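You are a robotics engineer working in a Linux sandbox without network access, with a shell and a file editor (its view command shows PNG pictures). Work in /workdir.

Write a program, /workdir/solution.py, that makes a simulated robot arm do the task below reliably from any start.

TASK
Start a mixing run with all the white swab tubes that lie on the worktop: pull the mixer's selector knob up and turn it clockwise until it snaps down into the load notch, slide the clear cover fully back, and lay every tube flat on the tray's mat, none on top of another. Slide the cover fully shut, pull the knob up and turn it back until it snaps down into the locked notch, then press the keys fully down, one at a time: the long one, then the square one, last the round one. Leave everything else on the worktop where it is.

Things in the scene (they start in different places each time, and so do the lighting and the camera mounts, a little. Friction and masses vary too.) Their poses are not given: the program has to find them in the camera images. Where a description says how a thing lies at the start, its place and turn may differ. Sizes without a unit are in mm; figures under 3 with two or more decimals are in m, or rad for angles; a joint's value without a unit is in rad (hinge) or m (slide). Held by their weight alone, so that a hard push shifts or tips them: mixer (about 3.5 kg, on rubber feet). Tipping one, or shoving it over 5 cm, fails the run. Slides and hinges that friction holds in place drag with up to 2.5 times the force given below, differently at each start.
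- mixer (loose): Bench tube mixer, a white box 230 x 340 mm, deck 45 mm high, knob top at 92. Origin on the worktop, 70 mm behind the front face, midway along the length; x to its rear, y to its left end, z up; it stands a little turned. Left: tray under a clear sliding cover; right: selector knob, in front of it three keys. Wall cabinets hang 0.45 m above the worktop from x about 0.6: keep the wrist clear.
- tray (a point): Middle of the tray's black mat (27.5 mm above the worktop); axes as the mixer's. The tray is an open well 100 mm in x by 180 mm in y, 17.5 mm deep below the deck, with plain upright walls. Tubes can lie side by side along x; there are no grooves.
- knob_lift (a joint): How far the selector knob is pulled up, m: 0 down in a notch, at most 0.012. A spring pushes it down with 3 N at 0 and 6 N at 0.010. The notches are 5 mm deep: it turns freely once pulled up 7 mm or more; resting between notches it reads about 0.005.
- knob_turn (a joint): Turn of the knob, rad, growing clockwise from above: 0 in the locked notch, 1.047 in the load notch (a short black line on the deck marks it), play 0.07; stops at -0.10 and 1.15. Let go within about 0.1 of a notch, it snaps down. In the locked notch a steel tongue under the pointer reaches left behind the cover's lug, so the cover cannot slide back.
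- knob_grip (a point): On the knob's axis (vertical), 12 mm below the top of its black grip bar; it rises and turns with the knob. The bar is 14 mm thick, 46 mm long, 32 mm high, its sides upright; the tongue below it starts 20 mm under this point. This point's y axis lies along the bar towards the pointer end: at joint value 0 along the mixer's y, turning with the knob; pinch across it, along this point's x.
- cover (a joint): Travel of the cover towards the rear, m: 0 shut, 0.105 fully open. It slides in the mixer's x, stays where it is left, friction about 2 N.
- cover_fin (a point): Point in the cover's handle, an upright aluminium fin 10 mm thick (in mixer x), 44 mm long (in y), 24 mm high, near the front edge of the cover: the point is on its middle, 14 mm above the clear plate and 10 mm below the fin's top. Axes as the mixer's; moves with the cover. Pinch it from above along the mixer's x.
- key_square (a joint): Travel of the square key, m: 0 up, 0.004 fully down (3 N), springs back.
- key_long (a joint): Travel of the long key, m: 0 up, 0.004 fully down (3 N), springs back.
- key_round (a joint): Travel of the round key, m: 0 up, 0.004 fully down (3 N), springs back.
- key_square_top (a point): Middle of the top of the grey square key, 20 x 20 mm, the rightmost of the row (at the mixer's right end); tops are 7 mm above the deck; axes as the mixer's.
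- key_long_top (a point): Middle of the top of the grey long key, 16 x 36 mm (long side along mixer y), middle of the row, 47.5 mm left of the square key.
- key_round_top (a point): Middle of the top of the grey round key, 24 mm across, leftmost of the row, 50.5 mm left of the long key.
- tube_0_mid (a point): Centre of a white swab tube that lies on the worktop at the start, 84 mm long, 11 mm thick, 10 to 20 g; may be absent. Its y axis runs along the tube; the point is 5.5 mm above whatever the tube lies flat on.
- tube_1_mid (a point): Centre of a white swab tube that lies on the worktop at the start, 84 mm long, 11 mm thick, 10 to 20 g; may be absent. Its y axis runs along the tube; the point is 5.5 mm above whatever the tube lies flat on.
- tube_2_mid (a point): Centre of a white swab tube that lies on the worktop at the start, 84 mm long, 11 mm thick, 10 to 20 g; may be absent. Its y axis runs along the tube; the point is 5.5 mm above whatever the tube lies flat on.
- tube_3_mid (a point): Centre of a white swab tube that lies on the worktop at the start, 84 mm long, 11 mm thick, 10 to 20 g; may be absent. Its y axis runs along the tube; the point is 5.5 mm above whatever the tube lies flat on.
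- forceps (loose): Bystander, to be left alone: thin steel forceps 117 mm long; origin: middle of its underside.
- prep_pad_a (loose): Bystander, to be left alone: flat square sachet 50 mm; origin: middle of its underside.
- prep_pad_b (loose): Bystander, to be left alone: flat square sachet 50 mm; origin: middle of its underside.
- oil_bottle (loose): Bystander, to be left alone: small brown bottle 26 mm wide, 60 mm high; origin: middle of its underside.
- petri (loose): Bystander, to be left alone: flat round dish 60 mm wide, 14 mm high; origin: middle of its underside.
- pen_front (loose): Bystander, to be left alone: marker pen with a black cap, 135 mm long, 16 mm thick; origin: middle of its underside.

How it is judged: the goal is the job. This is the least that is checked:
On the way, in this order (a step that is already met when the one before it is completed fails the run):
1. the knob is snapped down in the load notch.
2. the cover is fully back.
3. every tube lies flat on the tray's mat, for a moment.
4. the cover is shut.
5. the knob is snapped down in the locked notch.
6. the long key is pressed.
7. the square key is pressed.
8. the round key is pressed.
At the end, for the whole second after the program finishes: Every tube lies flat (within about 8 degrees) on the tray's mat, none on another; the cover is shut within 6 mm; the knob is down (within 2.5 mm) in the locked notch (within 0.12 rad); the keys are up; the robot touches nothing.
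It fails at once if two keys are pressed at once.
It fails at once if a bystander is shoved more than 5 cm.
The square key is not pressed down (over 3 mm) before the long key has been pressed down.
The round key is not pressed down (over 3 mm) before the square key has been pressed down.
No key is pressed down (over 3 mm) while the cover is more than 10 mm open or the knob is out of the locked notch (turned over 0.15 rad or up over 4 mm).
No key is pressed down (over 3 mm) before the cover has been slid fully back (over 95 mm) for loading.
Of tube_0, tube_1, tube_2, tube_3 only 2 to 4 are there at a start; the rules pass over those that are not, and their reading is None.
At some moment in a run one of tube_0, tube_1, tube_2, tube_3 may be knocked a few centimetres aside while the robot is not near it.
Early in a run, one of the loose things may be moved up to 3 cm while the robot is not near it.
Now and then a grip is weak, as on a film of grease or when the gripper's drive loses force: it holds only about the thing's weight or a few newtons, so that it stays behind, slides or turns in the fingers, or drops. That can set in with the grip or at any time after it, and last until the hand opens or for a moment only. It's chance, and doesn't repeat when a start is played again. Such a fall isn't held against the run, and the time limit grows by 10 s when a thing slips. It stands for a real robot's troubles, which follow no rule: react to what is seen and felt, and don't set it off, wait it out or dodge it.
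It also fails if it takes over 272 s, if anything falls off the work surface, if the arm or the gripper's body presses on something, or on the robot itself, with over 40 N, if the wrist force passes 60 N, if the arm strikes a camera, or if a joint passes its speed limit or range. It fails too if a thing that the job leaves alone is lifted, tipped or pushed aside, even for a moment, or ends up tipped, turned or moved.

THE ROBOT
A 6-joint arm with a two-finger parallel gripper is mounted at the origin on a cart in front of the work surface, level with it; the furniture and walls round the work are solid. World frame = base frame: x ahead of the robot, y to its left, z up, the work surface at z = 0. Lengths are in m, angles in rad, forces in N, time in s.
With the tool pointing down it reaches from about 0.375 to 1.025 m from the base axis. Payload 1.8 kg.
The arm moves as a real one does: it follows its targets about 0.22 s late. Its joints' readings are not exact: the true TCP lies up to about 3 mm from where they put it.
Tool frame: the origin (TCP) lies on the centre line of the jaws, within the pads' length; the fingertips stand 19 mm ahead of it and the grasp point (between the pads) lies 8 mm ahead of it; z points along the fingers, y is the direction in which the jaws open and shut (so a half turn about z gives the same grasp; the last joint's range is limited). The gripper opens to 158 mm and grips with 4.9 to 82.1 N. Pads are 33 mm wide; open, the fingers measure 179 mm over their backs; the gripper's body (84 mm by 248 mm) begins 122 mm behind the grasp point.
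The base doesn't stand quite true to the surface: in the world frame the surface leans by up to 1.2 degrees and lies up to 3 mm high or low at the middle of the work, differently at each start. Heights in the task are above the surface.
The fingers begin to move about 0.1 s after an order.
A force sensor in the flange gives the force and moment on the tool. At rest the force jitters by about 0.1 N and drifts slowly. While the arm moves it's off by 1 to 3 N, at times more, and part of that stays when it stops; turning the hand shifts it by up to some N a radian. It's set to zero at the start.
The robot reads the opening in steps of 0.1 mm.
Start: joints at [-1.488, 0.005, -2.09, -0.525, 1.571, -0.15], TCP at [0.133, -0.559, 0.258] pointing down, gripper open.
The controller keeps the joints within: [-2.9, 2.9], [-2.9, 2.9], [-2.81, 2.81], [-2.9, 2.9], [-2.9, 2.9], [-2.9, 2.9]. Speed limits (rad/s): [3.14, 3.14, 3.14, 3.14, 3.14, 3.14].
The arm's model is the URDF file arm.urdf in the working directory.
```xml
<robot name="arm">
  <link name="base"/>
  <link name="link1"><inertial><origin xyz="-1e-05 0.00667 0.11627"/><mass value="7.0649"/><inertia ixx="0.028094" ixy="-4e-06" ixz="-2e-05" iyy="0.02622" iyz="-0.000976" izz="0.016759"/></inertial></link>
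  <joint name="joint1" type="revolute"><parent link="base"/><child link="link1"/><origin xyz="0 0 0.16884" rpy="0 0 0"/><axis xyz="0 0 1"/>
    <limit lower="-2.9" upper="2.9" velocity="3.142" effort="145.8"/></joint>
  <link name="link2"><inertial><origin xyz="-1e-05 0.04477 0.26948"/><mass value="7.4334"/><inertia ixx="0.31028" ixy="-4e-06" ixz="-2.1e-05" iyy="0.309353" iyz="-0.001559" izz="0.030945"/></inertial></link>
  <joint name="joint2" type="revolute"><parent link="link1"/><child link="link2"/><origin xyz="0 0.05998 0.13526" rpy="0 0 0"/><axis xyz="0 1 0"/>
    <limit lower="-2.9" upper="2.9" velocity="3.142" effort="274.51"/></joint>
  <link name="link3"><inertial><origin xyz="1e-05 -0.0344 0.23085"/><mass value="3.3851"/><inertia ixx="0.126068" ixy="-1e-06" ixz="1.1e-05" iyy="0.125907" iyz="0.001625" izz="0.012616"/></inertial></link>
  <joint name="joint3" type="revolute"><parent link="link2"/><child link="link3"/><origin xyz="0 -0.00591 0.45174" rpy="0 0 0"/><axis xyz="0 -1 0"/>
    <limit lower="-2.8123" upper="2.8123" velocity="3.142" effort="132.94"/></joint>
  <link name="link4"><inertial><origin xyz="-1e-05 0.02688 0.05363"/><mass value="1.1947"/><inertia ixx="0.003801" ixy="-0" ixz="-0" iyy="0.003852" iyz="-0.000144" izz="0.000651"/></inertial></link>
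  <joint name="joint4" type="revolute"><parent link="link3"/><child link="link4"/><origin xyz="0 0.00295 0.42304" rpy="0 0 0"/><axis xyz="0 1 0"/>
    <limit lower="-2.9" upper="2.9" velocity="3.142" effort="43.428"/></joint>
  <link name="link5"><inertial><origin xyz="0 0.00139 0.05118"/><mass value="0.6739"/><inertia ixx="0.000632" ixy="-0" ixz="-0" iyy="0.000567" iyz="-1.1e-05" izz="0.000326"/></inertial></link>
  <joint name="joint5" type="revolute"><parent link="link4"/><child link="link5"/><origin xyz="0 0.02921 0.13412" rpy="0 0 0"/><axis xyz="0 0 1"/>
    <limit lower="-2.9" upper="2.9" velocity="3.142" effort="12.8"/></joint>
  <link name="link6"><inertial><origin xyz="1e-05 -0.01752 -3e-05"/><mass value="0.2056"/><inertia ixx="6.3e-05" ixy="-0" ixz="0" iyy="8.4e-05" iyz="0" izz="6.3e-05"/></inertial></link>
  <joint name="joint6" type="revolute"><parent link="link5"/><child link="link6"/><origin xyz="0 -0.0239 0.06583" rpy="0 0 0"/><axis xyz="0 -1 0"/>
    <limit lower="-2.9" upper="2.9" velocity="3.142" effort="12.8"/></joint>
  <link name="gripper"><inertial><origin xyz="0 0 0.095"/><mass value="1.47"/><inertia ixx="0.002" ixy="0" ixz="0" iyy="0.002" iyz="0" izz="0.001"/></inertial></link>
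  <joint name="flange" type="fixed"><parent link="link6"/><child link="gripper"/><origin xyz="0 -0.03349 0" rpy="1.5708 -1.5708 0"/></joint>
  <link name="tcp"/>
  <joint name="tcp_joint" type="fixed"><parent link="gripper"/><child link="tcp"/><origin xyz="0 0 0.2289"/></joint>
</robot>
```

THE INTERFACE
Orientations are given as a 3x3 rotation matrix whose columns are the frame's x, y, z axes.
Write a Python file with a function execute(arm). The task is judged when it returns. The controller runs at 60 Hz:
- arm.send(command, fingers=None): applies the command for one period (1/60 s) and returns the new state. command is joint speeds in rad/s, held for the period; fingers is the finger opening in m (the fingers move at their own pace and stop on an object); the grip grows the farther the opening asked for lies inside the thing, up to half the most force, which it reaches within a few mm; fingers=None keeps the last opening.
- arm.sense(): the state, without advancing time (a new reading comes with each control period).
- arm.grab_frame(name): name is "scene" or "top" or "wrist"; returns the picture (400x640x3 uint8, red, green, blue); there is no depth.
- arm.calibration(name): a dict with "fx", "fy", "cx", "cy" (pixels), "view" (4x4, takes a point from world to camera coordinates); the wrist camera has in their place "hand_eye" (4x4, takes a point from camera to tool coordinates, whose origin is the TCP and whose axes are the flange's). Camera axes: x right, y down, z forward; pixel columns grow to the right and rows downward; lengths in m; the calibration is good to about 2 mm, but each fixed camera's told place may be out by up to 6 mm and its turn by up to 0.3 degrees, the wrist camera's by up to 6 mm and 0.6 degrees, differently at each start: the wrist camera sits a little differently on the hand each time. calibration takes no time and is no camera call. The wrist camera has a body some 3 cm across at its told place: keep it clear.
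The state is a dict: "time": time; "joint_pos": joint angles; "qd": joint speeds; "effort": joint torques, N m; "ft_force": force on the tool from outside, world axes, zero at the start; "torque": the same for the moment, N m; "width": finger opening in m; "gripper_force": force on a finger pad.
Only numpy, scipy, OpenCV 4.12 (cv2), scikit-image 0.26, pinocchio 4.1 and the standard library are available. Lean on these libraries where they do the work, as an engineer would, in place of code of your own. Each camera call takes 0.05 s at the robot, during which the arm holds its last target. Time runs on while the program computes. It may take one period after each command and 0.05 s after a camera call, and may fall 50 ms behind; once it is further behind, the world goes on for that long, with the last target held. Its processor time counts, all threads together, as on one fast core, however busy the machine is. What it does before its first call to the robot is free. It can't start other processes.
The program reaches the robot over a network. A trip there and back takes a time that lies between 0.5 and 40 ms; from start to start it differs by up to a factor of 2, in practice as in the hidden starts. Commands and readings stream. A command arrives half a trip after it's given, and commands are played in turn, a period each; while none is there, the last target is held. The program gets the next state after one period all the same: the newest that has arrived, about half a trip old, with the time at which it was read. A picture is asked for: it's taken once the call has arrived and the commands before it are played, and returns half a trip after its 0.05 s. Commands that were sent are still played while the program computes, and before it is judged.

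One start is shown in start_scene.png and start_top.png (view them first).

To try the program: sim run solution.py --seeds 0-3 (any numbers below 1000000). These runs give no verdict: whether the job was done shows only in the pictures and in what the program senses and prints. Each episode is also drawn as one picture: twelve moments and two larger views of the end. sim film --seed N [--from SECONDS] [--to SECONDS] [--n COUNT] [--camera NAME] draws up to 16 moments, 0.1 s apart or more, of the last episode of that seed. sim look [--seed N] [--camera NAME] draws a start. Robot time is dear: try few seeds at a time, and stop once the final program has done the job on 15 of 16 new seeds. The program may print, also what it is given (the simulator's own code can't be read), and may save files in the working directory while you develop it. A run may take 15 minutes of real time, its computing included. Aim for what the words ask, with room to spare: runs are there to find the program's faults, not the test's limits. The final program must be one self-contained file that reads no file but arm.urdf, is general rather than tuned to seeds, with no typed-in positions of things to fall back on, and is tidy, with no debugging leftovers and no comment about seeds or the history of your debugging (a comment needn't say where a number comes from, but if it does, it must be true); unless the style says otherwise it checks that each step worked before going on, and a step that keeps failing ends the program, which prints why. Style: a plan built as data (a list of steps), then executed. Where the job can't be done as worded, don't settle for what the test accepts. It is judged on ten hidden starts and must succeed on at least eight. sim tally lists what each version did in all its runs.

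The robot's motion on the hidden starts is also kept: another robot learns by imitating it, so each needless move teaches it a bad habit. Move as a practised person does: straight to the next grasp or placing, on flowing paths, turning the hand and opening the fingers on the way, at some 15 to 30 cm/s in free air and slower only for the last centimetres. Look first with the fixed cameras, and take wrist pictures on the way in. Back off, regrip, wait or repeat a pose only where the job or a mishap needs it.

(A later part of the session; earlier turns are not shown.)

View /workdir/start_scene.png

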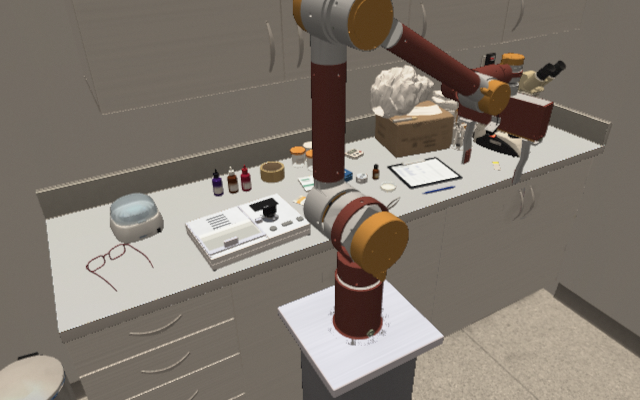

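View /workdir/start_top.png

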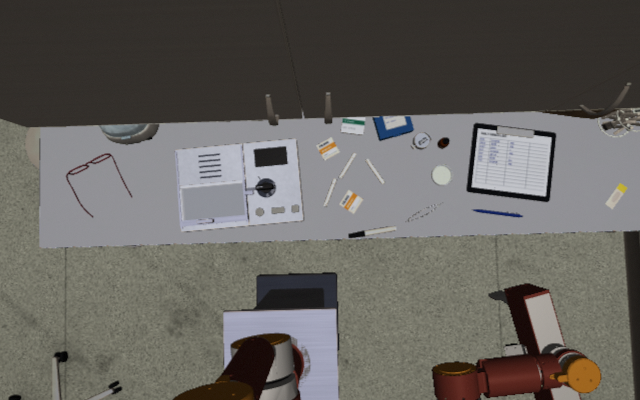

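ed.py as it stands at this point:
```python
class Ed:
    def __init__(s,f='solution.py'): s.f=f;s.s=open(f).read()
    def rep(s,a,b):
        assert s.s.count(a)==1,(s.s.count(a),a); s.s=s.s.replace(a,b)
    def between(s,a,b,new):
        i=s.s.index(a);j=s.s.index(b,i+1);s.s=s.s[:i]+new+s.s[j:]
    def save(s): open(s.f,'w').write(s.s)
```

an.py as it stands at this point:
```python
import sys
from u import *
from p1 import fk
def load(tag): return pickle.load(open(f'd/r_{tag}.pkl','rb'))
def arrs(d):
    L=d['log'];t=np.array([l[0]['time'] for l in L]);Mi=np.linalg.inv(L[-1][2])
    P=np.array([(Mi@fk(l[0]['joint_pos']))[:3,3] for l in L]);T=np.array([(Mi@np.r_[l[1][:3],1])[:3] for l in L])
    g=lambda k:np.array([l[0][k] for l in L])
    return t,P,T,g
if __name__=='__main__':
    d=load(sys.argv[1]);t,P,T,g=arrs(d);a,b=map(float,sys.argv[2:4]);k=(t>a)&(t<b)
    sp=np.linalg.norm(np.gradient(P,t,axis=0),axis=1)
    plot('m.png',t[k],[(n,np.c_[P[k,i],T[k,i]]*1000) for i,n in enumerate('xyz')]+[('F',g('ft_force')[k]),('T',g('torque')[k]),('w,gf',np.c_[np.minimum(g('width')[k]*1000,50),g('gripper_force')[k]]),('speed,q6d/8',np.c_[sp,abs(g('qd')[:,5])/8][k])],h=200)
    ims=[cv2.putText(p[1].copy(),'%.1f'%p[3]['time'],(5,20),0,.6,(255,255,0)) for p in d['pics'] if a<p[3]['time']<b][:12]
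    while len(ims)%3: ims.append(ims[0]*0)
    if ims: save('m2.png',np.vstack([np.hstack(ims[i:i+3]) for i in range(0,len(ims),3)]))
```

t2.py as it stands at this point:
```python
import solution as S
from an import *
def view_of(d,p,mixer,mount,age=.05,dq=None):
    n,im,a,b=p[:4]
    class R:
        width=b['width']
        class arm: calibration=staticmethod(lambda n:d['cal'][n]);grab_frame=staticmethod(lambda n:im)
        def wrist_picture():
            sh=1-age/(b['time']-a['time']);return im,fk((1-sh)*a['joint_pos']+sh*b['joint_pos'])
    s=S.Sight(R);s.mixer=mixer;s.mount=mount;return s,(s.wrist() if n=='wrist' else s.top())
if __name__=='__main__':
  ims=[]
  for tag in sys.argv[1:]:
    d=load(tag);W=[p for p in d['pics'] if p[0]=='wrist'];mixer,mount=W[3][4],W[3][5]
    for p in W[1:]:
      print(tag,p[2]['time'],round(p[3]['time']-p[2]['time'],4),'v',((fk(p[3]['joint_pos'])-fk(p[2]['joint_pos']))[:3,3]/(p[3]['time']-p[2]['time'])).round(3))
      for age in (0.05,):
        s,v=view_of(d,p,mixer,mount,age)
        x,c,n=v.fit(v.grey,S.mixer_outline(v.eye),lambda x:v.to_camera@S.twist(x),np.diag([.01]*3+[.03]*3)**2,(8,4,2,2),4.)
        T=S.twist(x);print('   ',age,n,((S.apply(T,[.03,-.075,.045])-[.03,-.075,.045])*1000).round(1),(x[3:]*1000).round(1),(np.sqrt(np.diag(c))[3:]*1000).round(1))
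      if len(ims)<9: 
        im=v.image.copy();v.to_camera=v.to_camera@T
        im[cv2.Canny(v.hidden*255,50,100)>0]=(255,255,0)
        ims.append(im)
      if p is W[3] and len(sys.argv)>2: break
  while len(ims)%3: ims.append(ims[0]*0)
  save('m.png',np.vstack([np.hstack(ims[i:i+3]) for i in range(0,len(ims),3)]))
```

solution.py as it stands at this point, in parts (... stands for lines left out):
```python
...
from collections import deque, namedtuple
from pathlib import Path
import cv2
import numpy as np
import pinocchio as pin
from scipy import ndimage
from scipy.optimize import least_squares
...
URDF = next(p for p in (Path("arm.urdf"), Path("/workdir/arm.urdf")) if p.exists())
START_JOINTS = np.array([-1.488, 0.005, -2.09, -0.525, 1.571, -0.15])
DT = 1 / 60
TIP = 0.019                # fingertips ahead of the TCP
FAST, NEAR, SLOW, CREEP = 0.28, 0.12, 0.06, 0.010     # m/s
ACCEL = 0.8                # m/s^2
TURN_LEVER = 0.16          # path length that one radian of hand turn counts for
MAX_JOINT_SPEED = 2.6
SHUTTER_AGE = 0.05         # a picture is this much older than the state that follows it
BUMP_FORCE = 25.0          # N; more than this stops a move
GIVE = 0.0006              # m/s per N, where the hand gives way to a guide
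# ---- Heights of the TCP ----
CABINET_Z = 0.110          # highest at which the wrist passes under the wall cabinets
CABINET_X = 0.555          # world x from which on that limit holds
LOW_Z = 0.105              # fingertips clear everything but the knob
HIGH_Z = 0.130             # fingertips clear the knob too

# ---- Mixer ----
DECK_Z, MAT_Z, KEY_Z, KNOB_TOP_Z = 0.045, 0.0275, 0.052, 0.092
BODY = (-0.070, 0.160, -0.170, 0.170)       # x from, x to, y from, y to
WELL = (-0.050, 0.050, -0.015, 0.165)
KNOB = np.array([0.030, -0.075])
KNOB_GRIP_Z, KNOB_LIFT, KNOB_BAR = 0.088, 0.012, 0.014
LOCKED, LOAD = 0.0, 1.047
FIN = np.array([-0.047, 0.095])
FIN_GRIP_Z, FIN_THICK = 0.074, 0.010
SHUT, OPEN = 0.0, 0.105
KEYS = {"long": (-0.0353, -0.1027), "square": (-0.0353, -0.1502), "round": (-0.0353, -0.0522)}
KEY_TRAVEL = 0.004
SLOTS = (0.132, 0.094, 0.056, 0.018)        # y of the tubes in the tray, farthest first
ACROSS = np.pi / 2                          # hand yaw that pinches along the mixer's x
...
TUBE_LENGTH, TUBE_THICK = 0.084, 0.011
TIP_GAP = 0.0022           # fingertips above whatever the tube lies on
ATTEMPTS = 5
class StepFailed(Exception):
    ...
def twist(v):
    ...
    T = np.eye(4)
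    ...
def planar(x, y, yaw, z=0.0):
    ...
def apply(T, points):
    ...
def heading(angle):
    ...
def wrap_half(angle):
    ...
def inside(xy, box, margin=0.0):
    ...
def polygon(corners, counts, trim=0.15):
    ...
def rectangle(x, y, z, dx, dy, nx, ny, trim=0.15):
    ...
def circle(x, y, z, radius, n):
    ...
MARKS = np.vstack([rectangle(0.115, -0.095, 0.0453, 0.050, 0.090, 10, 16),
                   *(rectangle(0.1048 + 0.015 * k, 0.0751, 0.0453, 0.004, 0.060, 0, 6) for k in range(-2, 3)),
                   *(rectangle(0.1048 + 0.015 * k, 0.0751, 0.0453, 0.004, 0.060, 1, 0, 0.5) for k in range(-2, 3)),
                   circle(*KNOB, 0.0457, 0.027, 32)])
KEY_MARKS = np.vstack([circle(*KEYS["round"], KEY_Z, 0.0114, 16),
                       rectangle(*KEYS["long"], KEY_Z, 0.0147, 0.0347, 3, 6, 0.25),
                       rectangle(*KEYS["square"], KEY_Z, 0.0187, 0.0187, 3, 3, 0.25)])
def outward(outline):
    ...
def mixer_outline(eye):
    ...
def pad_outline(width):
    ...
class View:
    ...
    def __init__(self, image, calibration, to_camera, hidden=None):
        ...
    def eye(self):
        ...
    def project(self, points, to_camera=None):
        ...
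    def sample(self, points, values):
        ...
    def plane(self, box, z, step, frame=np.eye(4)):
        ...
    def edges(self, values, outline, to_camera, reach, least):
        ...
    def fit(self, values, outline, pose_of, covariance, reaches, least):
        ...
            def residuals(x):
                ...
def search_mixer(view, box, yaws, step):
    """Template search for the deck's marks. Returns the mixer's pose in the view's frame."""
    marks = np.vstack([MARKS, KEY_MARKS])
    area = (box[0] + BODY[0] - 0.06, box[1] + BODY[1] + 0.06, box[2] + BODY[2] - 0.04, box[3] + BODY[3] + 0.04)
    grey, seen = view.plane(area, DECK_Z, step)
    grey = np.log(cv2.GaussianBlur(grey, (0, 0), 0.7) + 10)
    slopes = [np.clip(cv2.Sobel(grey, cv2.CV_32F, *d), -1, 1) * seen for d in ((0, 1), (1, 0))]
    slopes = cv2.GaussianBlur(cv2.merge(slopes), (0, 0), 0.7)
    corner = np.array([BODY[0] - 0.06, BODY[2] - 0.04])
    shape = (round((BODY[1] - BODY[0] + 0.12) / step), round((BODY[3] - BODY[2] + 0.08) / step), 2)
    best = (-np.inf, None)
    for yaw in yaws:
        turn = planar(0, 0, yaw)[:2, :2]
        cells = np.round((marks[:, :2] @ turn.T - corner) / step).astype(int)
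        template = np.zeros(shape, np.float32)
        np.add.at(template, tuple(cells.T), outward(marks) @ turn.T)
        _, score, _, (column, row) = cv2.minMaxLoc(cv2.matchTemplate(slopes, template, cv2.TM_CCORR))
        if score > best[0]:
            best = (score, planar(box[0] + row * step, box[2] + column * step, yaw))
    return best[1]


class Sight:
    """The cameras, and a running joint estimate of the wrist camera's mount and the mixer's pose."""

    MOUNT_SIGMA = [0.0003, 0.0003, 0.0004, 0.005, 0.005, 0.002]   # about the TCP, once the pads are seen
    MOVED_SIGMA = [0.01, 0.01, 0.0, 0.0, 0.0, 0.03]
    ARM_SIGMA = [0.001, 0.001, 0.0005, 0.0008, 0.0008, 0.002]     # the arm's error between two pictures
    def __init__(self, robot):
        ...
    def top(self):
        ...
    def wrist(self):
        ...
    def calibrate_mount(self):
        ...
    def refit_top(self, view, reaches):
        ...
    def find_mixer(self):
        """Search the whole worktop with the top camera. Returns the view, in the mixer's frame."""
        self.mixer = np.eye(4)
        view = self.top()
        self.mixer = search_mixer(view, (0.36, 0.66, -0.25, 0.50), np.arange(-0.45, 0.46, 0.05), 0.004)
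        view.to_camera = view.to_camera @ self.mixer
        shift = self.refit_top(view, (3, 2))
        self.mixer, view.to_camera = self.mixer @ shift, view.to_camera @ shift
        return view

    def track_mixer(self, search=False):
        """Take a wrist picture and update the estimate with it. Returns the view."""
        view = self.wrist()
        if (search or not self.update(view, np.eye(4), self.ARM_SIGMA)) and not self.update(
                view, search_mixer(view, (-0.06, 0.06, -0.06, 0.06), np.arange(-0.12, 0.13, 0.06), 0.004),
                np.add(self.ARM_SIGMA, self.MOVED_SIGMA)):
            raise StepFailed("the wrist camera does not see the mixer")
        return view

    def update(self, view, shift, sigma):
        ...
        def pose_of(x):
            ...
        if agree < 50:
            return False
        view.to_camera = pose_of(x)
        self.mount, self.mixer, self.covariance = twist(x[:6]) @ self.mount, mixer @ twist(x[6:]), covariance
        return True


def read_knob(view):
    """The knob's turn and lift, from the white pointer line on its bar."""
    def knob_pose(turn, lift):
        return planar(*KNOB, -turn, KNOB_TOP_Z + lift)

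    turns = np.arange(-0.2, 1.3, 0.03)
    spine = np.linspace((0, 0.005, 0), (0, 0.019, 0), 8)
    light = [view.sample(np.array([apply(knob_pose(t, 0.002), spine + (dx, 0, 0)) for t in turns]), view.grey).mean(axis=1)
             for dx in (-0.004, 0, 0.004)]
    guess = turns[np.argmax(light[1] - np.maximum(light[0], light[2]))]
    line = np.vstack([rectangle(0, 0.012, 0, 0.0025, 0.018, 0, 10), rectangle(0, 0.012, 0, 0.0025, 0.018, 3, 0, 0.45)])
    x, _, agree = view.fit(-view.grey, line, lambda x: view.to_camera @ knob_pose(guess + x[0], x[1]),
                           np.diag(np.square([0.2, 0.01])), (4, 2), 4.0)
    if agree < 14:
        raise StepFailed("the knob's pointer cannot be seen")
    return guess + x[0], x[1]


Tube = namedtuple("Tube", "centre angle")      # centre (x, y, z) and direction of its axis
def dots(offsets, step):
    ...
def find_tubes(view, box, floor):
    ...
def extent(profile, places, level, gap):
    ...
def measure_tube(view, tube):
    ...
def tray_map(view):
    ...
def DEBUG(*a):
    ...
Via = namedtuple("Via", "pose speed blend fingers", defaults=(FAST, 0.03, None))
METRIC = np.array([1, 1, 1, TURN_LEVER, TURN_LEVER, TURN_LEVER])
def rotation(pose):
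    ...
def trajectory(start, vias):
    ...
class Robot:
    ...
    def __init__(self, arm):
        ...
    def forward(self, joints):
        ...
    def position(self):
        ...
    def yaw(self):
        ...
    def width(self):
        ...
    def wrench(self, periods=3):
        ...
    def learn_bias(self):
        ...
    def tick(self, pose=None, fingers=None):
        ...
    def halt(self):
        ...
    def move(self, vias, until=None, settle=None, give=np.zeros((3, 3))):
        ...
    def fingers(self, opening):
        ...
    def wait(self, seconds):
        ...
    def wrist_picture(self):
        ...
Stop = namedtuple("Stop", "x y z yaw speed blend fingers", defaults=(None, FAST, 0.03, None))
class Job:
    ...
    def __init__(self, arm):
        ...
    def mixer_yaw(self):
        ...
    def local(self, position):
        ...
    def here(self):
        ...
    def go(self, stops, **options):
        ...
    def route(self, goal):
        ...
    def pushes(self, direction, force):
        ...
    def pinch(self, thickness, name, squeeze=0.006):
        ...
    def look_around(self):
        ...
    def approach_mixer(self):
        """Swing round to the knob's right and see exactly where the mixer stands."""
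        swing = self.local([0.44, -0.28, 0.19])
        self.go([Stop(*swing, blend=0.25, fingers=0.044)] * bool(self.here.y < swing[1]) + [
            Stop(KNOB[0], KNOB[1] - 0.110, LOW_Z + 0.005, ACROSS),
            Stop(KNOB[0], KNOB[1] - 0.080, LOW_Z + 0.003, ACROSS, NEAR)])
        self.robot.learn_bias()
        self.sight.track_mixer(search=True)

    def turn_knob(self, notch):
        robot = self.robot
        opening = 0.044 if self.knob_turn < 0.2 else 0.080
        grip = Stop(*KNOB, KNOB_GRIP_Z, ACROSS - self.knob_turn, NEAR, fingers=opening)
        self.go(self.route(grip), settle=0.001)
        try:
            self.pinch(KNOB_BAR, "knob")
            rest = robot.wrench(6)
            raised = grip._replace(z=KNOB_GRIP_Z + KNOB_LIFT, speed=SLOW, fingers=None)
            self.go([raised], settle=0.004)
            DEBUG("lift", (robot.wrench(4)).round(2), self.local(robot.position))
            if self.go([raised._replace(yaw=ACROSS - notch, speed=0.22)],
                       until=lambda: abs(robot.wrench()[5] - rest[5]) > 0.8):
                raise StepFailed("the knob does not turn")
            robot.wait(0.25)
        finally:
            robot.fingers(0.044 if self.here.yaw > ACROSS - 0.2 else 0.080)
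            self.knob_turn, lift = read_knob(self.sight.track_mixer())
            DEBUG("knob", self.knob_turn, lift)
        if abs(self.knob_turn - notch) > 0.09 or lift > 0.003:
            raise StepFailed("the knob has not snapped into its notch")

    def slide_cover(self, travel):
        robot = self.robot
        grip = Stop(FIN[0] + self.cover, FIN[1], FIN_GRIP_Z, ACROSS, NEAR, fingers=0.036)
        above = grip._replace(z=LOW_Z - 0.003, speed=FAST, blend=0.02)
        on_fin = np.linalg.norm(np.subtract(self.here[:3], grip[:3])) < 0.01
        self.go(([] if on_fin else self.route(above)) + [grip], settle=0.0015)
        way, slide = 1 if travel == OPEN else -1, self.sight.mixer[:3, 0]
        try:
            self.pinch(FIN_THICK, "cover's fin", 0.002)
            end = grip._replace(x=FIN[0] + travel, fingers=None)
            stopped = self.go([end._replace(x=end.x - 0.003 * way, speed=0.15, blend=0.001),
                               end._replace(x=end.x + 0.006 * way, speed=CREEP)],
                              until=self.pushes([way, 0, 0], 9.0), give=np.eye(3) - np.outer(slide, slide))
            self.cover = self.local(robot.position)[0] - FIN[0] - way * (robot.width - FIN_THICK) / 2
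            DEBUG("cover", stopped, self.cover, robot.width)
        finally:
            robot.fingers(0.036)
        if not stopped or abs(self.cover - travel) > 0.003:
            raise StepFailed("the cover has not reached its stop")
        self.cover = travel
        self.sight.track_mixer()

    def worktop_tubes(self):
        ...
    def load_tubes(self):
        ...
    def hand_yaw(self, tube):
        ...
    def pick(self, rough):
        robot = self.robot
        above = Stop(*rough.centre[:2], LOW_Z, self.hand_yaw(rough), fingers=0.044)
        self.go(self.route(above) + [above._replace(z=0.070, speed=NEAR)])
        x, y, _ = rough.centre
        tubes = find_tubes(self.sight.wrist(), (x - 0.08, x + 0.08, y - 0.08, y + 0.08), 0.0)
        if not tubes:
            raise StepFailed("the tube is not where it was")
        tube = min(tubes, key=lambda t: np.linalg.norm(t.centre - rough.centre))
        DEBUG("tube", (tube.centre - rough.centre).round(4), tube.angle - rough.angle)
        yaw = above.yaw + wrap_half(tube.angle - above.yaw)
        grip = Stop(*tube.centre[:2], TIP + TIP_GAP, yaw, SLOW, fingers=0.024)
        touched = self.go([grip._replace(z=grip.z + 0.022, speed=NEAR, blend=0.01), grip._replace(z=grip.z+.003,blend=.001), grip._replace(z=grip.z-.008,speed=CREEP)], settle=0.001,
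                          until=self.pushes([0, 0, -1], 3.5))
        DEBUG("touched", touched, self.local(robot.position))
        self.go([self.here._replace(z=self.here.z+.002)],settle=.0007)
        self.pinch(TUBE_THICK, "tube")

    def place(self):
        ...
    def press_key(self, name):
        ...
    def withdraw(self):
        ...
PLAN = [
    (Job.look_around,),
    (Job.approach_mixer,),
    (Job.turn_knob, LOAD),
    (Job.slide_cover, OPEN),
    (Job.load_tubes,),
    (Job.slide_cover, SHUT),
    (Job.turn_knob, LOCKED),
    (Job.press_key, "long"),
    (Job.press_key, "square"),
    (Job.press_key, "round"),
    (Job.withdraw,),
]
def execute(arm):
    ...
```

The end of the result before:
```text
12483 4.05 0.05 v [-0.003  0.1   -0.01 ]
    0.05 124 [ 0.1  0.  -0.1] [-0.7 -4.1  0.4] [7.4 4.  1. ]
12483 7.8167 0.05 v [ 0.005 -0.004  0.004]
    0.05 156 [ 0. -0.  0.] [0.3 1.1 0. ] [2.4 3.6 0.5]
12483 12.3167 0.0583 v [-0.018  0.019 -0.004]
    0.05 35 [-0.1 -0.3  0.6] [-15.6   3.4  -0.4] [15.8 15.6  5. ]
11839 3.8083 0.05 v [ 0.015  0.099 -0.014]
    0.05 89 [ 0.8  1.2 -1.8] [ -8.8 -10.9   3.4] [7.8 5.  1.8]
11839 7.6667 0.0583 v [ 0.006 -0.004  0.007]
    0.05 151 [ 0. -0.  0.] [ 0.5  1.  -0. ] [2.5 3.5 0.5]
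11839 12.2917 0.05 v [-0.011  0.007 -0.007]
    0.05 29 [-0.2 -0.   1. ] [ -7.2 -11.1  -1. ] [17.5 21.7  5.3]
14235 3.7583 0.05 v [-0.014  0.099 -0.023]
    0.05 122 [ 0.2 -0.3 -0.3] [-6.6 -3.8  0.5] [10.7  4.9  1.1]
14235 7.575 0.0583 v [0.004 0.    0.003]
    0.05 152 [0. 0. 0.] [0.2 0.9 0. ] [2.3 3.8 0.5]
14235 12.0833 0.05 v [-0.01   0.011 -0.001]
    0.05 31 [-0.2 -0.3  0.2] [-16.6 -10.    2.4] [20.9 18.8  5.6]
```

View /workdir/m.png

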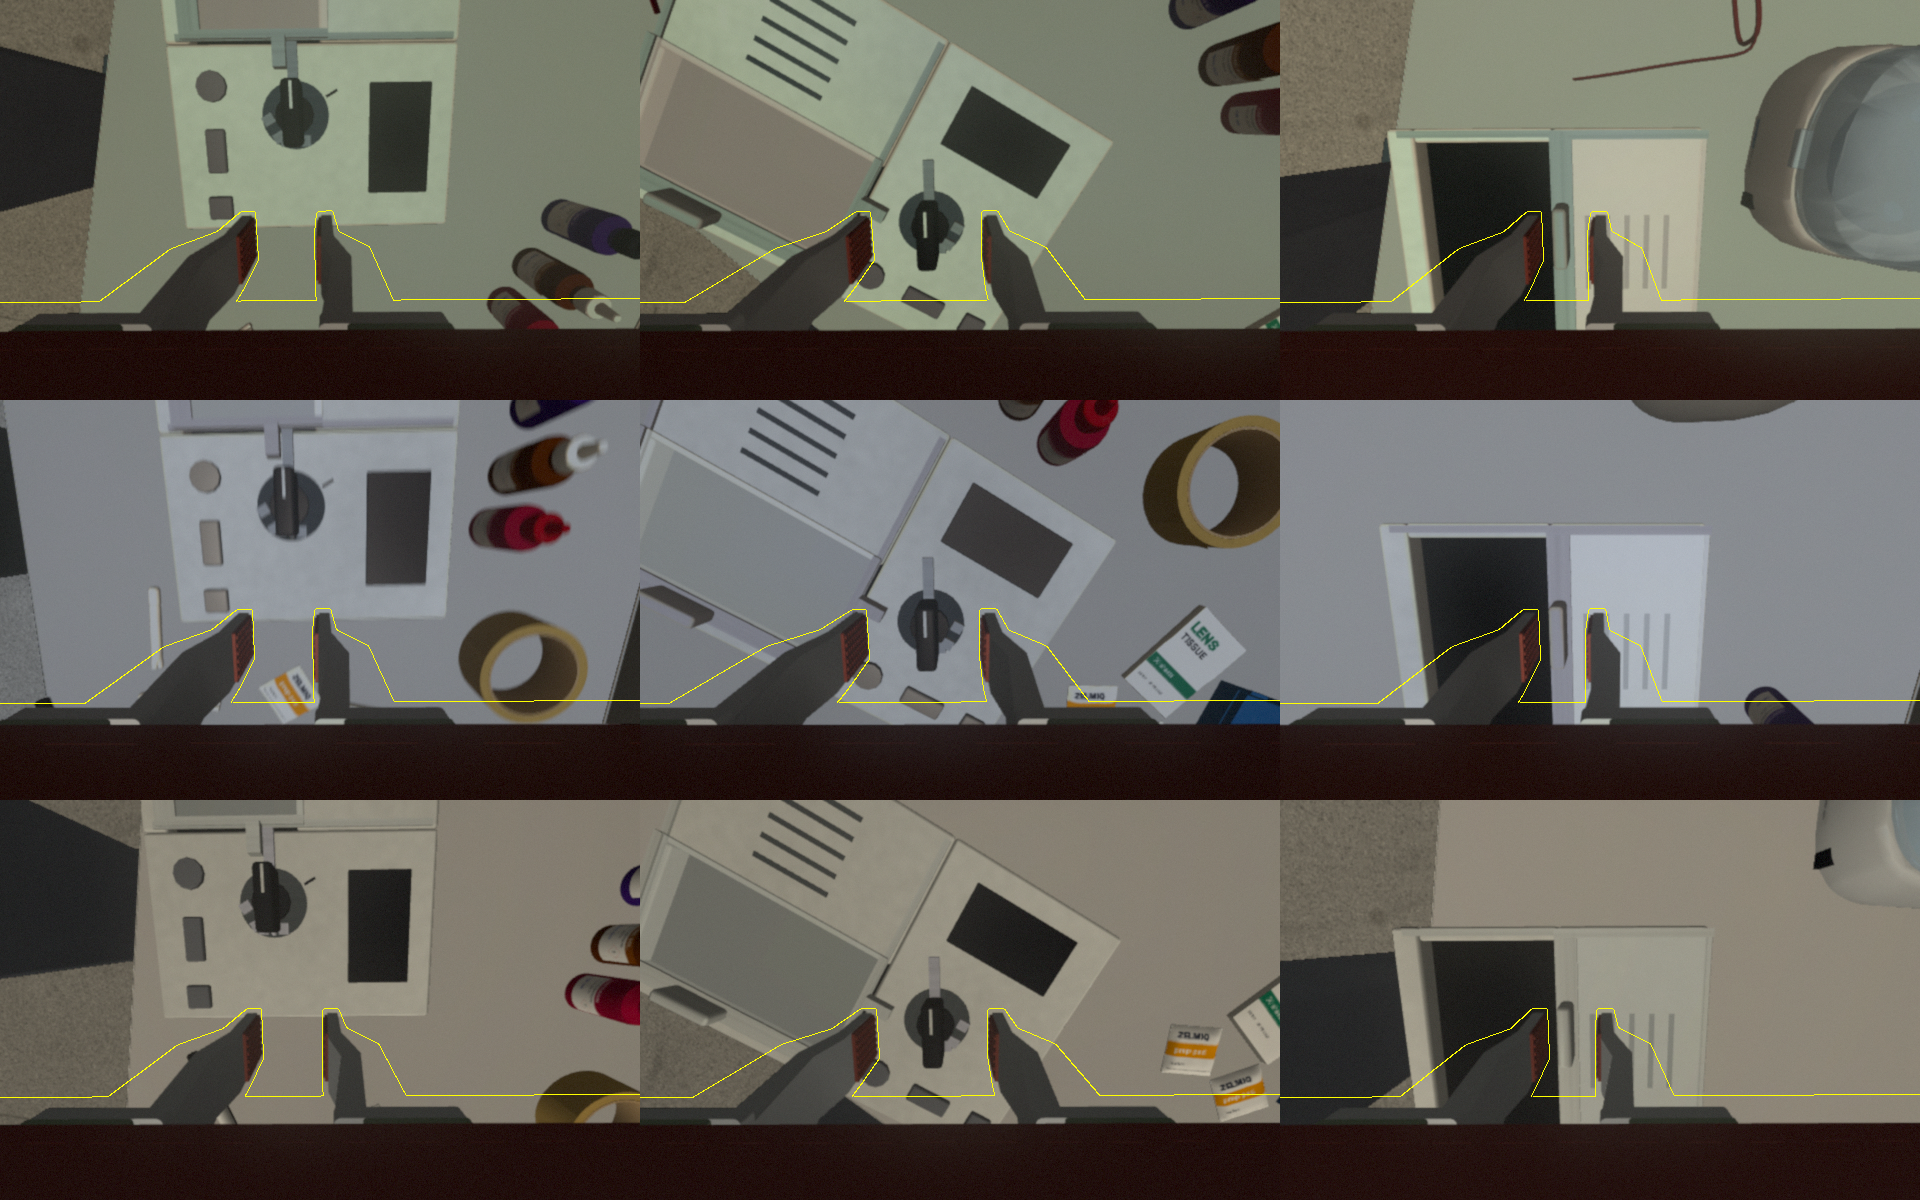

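```bash
cd /workdir; python - <<'E'
from ed import Ed
e=Ed()
e.rep('''        self.cover = travel
        self.sight.track_mixer()
''','''        self.cover = travel
''')
e.between("    def track_mixer(","def read_knob",'''    def glimpse_mixer(self, search=False):
        """Correct the mixer's place with a wrist picture taken on the move. Returns the view.

        Motion skews such a picture, so it adds nothing to the certainty of the estimate.
        """
        view = self.wrist()
        if search:
            self.shift(view, search_mixer(view, (-0.06, 0.06, -0.06, 0.06), np.arange(-0.12, 0.13, 0.06), 0.004))
        x, _, agree = view.fit(view.grey, mixer_outline(view.eye), lambda x: view.to_camera @ twist(x),
                               self.covariance[6:, 6:] + np.diag(np.square(self.ARM_SIGMA)), (6, 2), 3.0)
        DEBUG("glimpse", agree, (x * 1000).round(1))
        if agree < 45:
            raise StepFailed("the wrist camera does not see the mixer")
        self.shift(view, twist(x) if search else planar(x[0], x[1], x[5]))
        return view

    def shift(self, view, change):
        self.mixer, view.to_camera = self.mixer @ change, view.to_camera @ change

    def study_mixer(self):
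        """Update the whole estimate with a wrist picture taken at rest. Returns the view."""
        view = self.wrist()

        def pose_of(x):
            return np.linalg.inv(view.tool @ twist(x[:6]) @ self.mount) @ self.mixer @ twist(x[6:])

        prior = self.covariance + np.diag(np.square([0] * 6 + self.ARM_SIGMA))
        x, covariance, agree = view.fit(view.grey, mixer_outline(view.eye), pose_of, prior, (6, 2), 3.0)
        DEBUG("study", agree, (x * 1000).round(1))
        if agree >= 45:
            view.to_camera = pose_of(x)
            self.update(x, covariance)
        return view

    def height_doubt(self, x, y):
        """Standard deviation of the worktop's height at a place, and its dependence on the estimate."""
        slope = np.r_[np.zeros(8), 1, y, -x, 0]
        return np.sqrt(slope @ self.covariance @ slope), slope

    def felt_worktop(self, x, y, z):
        """Update the estimate with a touch of the worktop."""
        doubt, slope = self.height_doubt(x, y)
        gain = self.covariance @ slope / (doubt ** 2 + 0.0004 ** 2)
        self.update(gain * z, self.covariance - np.outer(gain, slope @ self.covariance))

    def update(self, x, covariance):
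        self.mount, self.mixer, self.covariance = twist(x[:6]) @ self.mount, self.mixer @ twist(x[6:]), covariance


''')
e.rep('''        shift = self.refit_top(view, (3, 2))
        self.mixer, view.to_camera = self.mixer @ shift, view.to_camera @ shift
''','''        self.shift(view, self.refit_top(view, (3, 2)))
''')
e.rep("    MOVED_SIGMA = [0.01, 0.01, 0.0, 0.0, 0.0, 0.03]\n","")
e.rep("[0.001, 0.001, 0.0005, 0.0008, 0.0008, 0.002]","[0.001, 0.001, 0.0003, 0.0005, 0.0005, 0.002]")
e.rep("self.sight.track_mixer(search=True)","self.sight.glimpse_mixer(search=True)")
e.rep("read_knob(self.sight.track_mixer())","read_knob(self.sight.study_mixer())")
e.rep('''        self.sight.track_mixer()
        down''','''        self.sight.glimpse_mixer()
        down''')
e.rep("        self.sight.track_mixer()\n        self.loaded","        self.sight.study_mixer()\n        self.loaded")
e.rep("KNOB_TOP_Z = 0.045, 0.0275, 0.052, 0.092","POINTER_Z = 0.045, 0.0275, 0.052, 0.093")
e.rep("KNOB_TOP_Z + lift","POINTER_Z + lift")
e.rep('''            Stop(KNOB[0], KNOB[1] - 0.110, LOW_Z + 0.005, ACROSS),
            Stop(KNOB[0], KNOB[1] - 0.080, LOW_Z + 0.003, ACROSS, NEAR)])''','''            Stop(KNOB[0], KNOB[1] - 0.098, LOW_Z + 0.004, ACROSS),
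            Stop(KNOB[0], KNOB[1] - 0.078, LOW_Z + 0.003, ACROSS, SLOW)])''')
e.rep('''DEBUG("touched", touched, self.local(robot.position))''','''DEBUG("touched", touched, self.local(robot.position)-[0,0,TIP], self.sight.height_doubt(x,y)[0])
        self.sight.felt_worktop(*(self.local(robot.position)-[0,0,TIP]))''')
e.save()
E
cat solution.py devtail.py > dev.py; time sim run dev.py --seeds 1,15,20
```

```text
seed 1: ran (63.72 s, 0.62 s of it while the program computed)
  peaks (forces smoothed over 0.04 s; joint_speed as a share of its limit): {'wrist_N': 20.72, 'joint_speed': 0.46}
  printed:
    tag 12483
    0.00 pads 111 0 0 0
    4.29 glimpse 121 [ 2.1 -1.  -2.7  0.8 13.5 -2.5]
    6.17 lift [ 8.69  0.8  -7.01  0.26 -2.53  0.14] [ 0.0297 -0.0752  0.0963]
    8.04 study 157 [ 0.   0.   0.  -1.2  0.8  0.  -1.1  0.6  1.8  4.5 13.5 -0.4]
    8.04 knob 1.0341 0.0004
    12.11 cover True 0.1039 0.0099
    15.12 tube [ 0.0011 -0.0084  0.    ] -0.0347
    16.61 touched True [-0.0614 -0.3148 -0.0007] 0.0014
    20.31 glimpse 175 [  0.1   0.1  -2.2  -6.3 -14.   -0.2]
    21.21 placed False [-0.0011  0.1323  0.0496] 0.0106
    21.56 study 120 [ 0.  -0.  -0.  -2.7  2.3 -0.5 -0.7  0.2  0.   0.5  0.1  1.3]
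    24.76 tube [ 0.0016 -0.0081  0.    ] -0.001
    26.23 touched True [-0.0899 -0.4334  0.0002] 0.0007
    30.29 glimpse 181 [  1.1  -0.3  -1.6  -6.4 -17.   -0.6]
    31.19 placed False [-0.0012  0.0942  0.0496] 0.0106
    31.54 study 146 [-0.   0.   0.1  2.6 -2.1  0.2 -0.9  0.2 -0.4 -2.1  0.8  0.6]
    34.72 tube [ 0.0008 -0.0096  0.    ] 0.0
    36.30 touched True [-0.1859 -0.4791 -0.0013] 0.0006
    40.48 glimpse 182 [  0.8   0.   -1.1  -1.3 -13.2  -0.6]
    41.38 placed False [-0.0011  0.0563  0.0496] 0.0106
    41.73 study 167 [-0.  -0.   0.   0.3 -0.4  0.1 -0.7 -0.1 -0.1 -4.  -3.2 -0. ]
    45.05 >>> load_tubes: the tube is not where it was
    50.88 cover True -0.0012 0.0099
    54.97 lift [ 8.76  0.83 -6.97  0.3  -2.64  0.18] [ 0.0297 -0.0751  0.0961]
    56.70 study 126 [ 0.   0.1 -0.2  1.5 -2.3  0.1 -0.1 -0.6 -0.2  1.3  2.   0.9]
    56.70 knob 0.0089 -0.0004
    58.42 key True 0.0042
    59.90 key True 0.0042
    61.50 key True 0.0042
    62.35 >>> The mixing run is started.
seed 15: ran (55.38 s, 0.48 s of it while the program computed)
  peaks (forces smoothed over 0.04 s; joint_speed as a share of its limit): {'wrist_N': 20.19, 'joint_speed': 0.51}
  printed:
    tag 11839
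    0.00 pads 103 0 0 0
    3.99 glimpse 121 [-0.9 -0.  -2.7  7.6 -2.   0.7]
    5.89 lift [ 9.53 -1.96 -6.7  -0.28 -2.83  0.14] [ 0.0297 -0.0751  0.0961]
    7.77 study 151 [ 0.   0.   0.  -1.3  0.7 -0.  -1.2  0.4  2.4  5.5 11.6 -1.4]
    7.77 knob 1.0428 0.0
    11.97 cover True 0.1043 0.01
    14.53 tube [-0.0018 -0.0035  0.    ] 0.0069
    16.09 touched True [-0.1118 -0.1873 -0.0018] 0.0011
    19.62 glimpse 170 [-0.4  0.8 -2.6  4.2 -6.3 -2.6]
    20.52 placed False [-0.001   0.1323  0.0496] 0.0106
    20.88 study 115 [-0.  -0.   0.  -3.4  4.6 -0.3  0.  -0.6 -0.   1.2  0.9  3.4]
    23.40 tube [-0.0022 -0.004   0.    ] -0.0069
    24.80 touched True [-0.0968 -0.2681  0.    ] 0.0006
    28.20 glimpse 166 [ 0.6  0.7 -0.7  5.6 -1.9  1.8]
    29.10 placed False [-0.001   0.0943  0.0496] 0.0108
    29.45 study 143 [-0.   0.   0.1  1.  -0.   0.1 -0.6 -0.7 -0.  -1.2  0.9 -1.6]
    32.13 tube [-0.0015 -0.003   0.    ] -0.0069
    33.57 touched True [-0.1164 -0.3625 -0.0004] 0.0005
    37.23 glimpse 182 [ 1.   0.8 -1.7  5.2 -9.  -0.9]
    38.15 placed False [-0.0009  0.0562  0.0496] 0.0106
    38.50 study 167 [-0.   0.   0.   0.4 -0.9  0.1 -0.7 -0.8 -0.3 -3.2 -4.2  0.1]
    42.62 cover True -0.0011 0.0099
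    46.67 lift [ 8.97 -1.21 -6.2  -0.28 -2.66  0.08] [ 0.0305 -0.0749  0.0962]
    48.42 study 126 [ 0.1  0.  -0.3  1.1  0.3 -0.1  0.6 -0.8  0.1  1.2 -0.9  0.6]
    48.42 knob 0.0068 -0.0007
    50.12 key True 0.0038
    51.56 key True 0.0038
    53.14 key True 0.0038
    53.99 >>> The mixing run is started.
seed 20: ran (49.58 s, 0.53 s of it while the program computed)
  peaks (forces smoothed over 0.04 s; joint_speed as a share of its limit): {'wrist_N': 22.15, 'joint_speed': 0.54}
  printed:
    tag 14235
    0.00 pads 107 0 0 0
    3.94 glimpse 122 [ -0.2  -2.3  -4.3 -17.1  -4.8  -6.2]
    5.88 lift [ 8.02 -0.67 -6.84 -0.31 -2.42 -0.24] [ 0.0296 -0.0751  0.0964]
    7.75 study 154 [ 0.   0.   0.  -1.2  0.7 -0.  -1.2  0.8  2.   5.1 11.4 -0.8]
    7.75 knob 1.0263 0.0004
    11.87 cover True 0.1041 0.0099
    15.03 tube [0.0025 0.0062 0.    ] -0.0347
    16.61 touched True [-0.0929 -0.3699 -0.0019] 0.0018
    20.64 glimpse 168 [  0.1   0.3  -2.5  -1.9 -15.3   0.6]
    21.54 placed False [-0.0012  0.1321  0.0495] 0.0106
    21.89 study 112 [ 0.  -0.   0.1 -3.4  2.  -0.5 -0.5 -0.1 -0.4 -1.5 -1.9  0.6]
    25.23 tube [0.0023 0.0077 0.    ] -0.0069
    26.62 touched True [-0.0789 -0.4786  0.0004] 0.0007
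    30.80 glimpse 178 [  0.9  -0.2  -1.7  -5.3 -17.3  -0.3]
    31.70 placed False [-0.0012  0.094   0.0496] 0.0106
    32.05 study 144 [-0.   0.   0.1  1.9 -1.3  0.2 -0.9  0.2 -0.3 -1.1  0.7  0.5]
    36.49 cover True -0.0012 0.0099
    40.67 lift [ 2.46 -0.01 -6.53 -0.15 -0.86 -0.14] [ 0.0296 -0.0748  0.0961]
    42.41 study 122 [ 0.   0.  -0.2  0.3  4.6 -0.1  0.1 -0.2  0.1 -0.3 -5.   0.2]
    42.41 knob -0.0091 -0.001
    44.14 key True 0.0046
    45.66 key True 0.0045
    47.33 key True 0.0048
    48.19 >>> The mixing run is started.
seed 1 drawn, picture: /workdir/pics/film_12_1.png
seed 15 drawn, picture: /workdir/pics/film_12_15.png
seed 20 drawn, picture: /workdir/pics/film_12_20.png
3 run

real	1m38.342s
user	0m0.033s
sys	0m0.008s
```

```bash
cd /workdir; python - <<'E'
from an import *
ims=[]
d=load(12483);ims+=[p[1] for p in d['pics'] if 40<p[3]['time']<46]
d=load(11839);ims+=[p[1] for p in d['pics'] if 36<p[3]['time']<46]+[d['pics'][1][1]]
print(len(ims))
while len(ims)%3: ims.append(ims[0]*0)
save('m.png',np.vstack([np.hstack(ims[i:i+3]) for i in range(0,len(ims),3)]))
E
```

View /workdir/m.png

View /workdir/pics/film_12_15.png

```text
9
```

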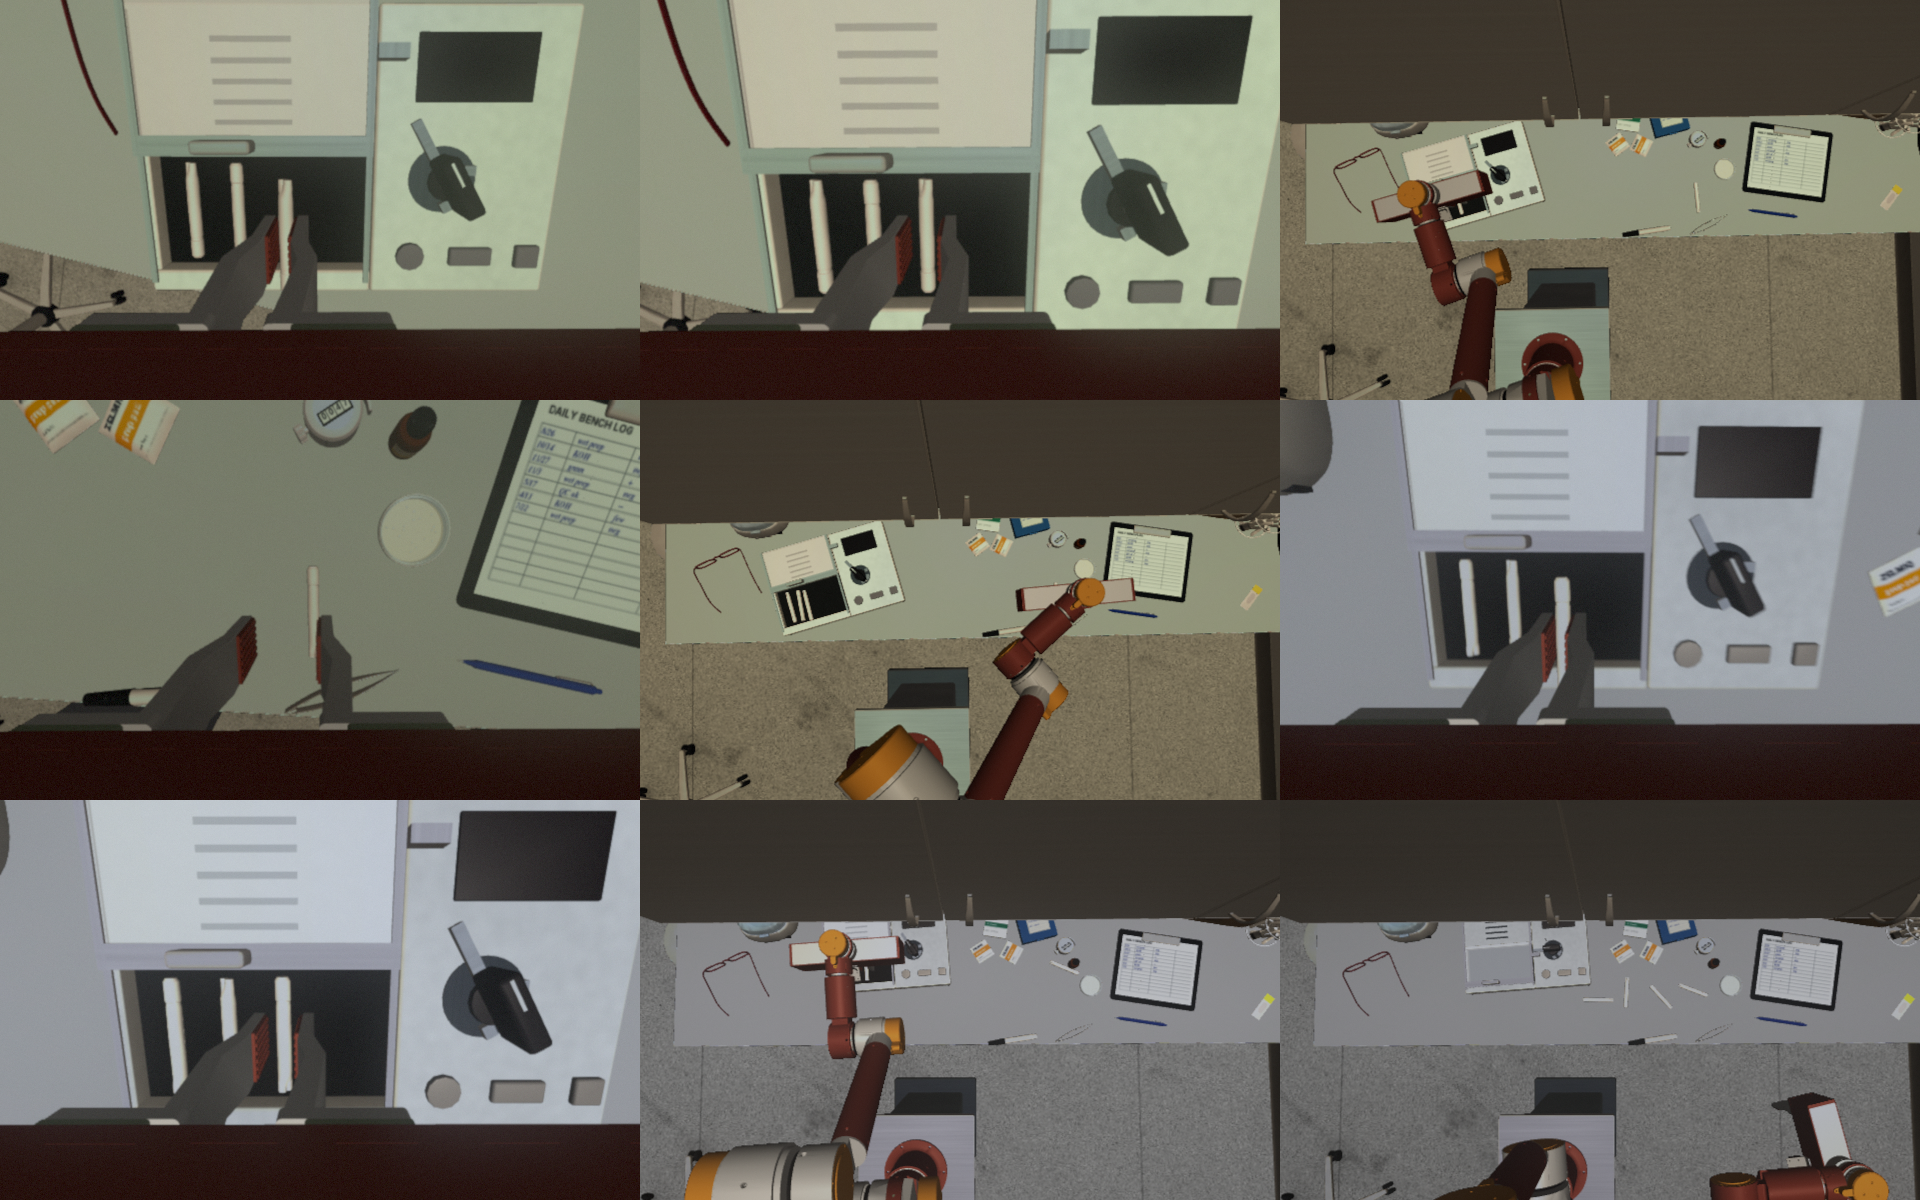

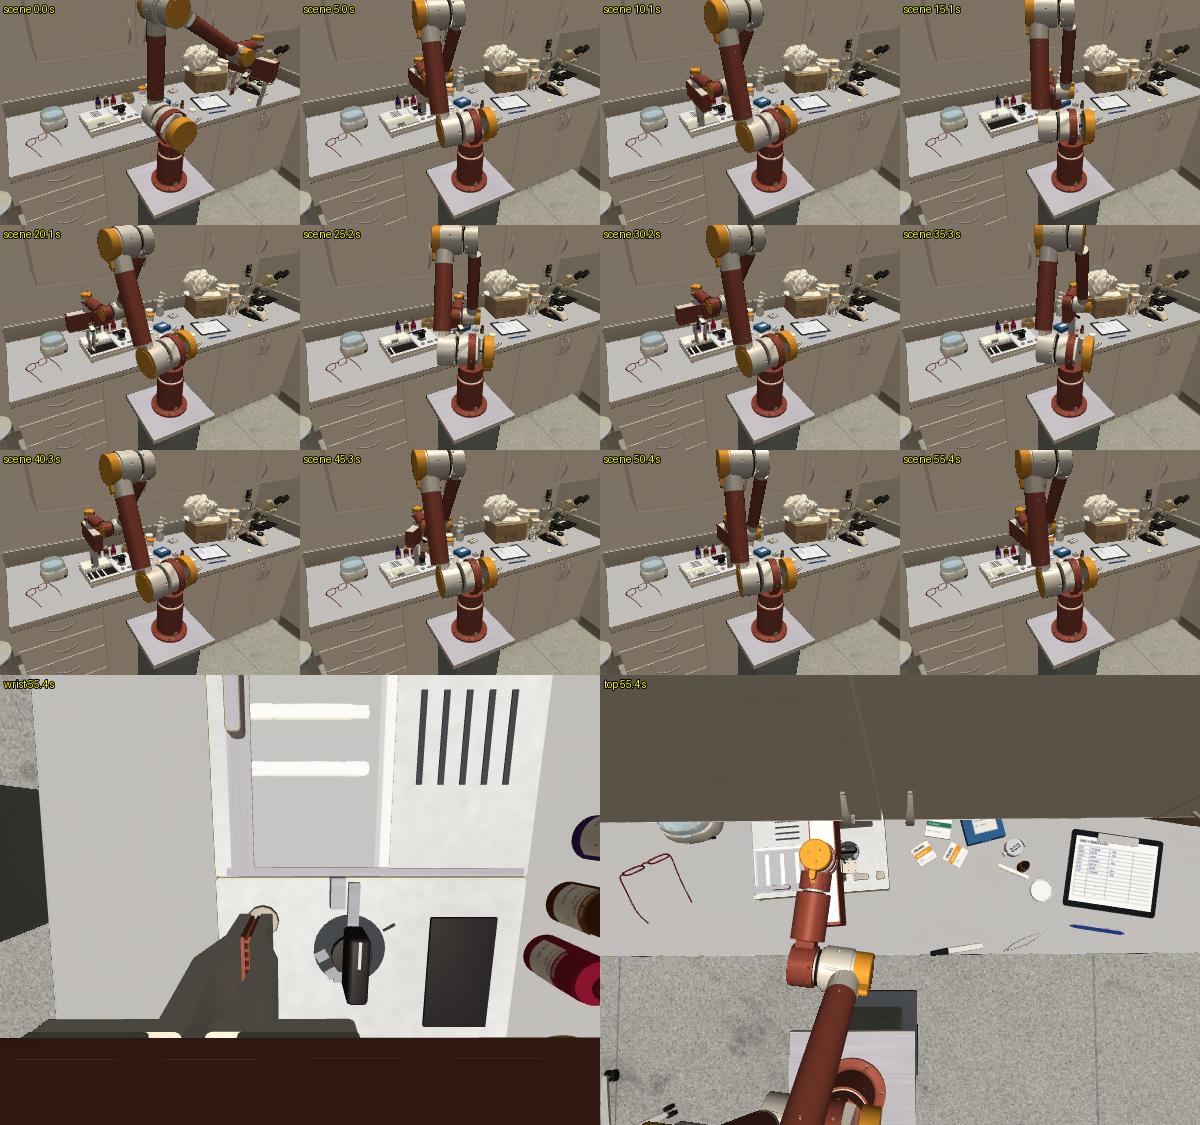

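```bash
cd /workdir; python - <<'E'
from t2 import *
d=load(11839);p=[p for p in d['pics'] if p[0]=='top'][-1]
s,v=view_of(d,p,p[4],p[5]);S.DEBUG=print
print(S.find_tubes(v,(-0.26,0.22,-0.72,-0.12),0))
save('m.png',cv2.resize(p[1][130:210,390:480],None,fx=10,fy=10,interpolation=cv2.INTER_CUBIC))
for p in d['pics']:
    if p[0]=='top':
        s,v=view_of(d,p,p[4],p[5]);S.DEBUG=lambda *a:0;print(p[3]['time'],[t.centre[:2].round(3) for t in S.find_tubes(v,(-0.26,0.22,-0.72,-0.12),0)])
E
```

View /workdir/m.png

```text
bar [-0.23  -0.333  0.006] 125.5 13.8 1.6
bar [-0.036 -0.482  0.006] 69.5 16.0 1.3
[]
0.1 []
12.3833 [array([-0.115, -0.359]), array([-0.094, -0.264]), array([-0.11 , -0.184]), array([-0.102, -0.449])]
20.925 [array([-0.114, -0.36 ]), array([-0.095, -0.264]), array([-0.102, -0.45 ])]
29.5 [array([-0.115, -0.36 ]), array([-0.102, -0.45 ])]
38.5583 []
```

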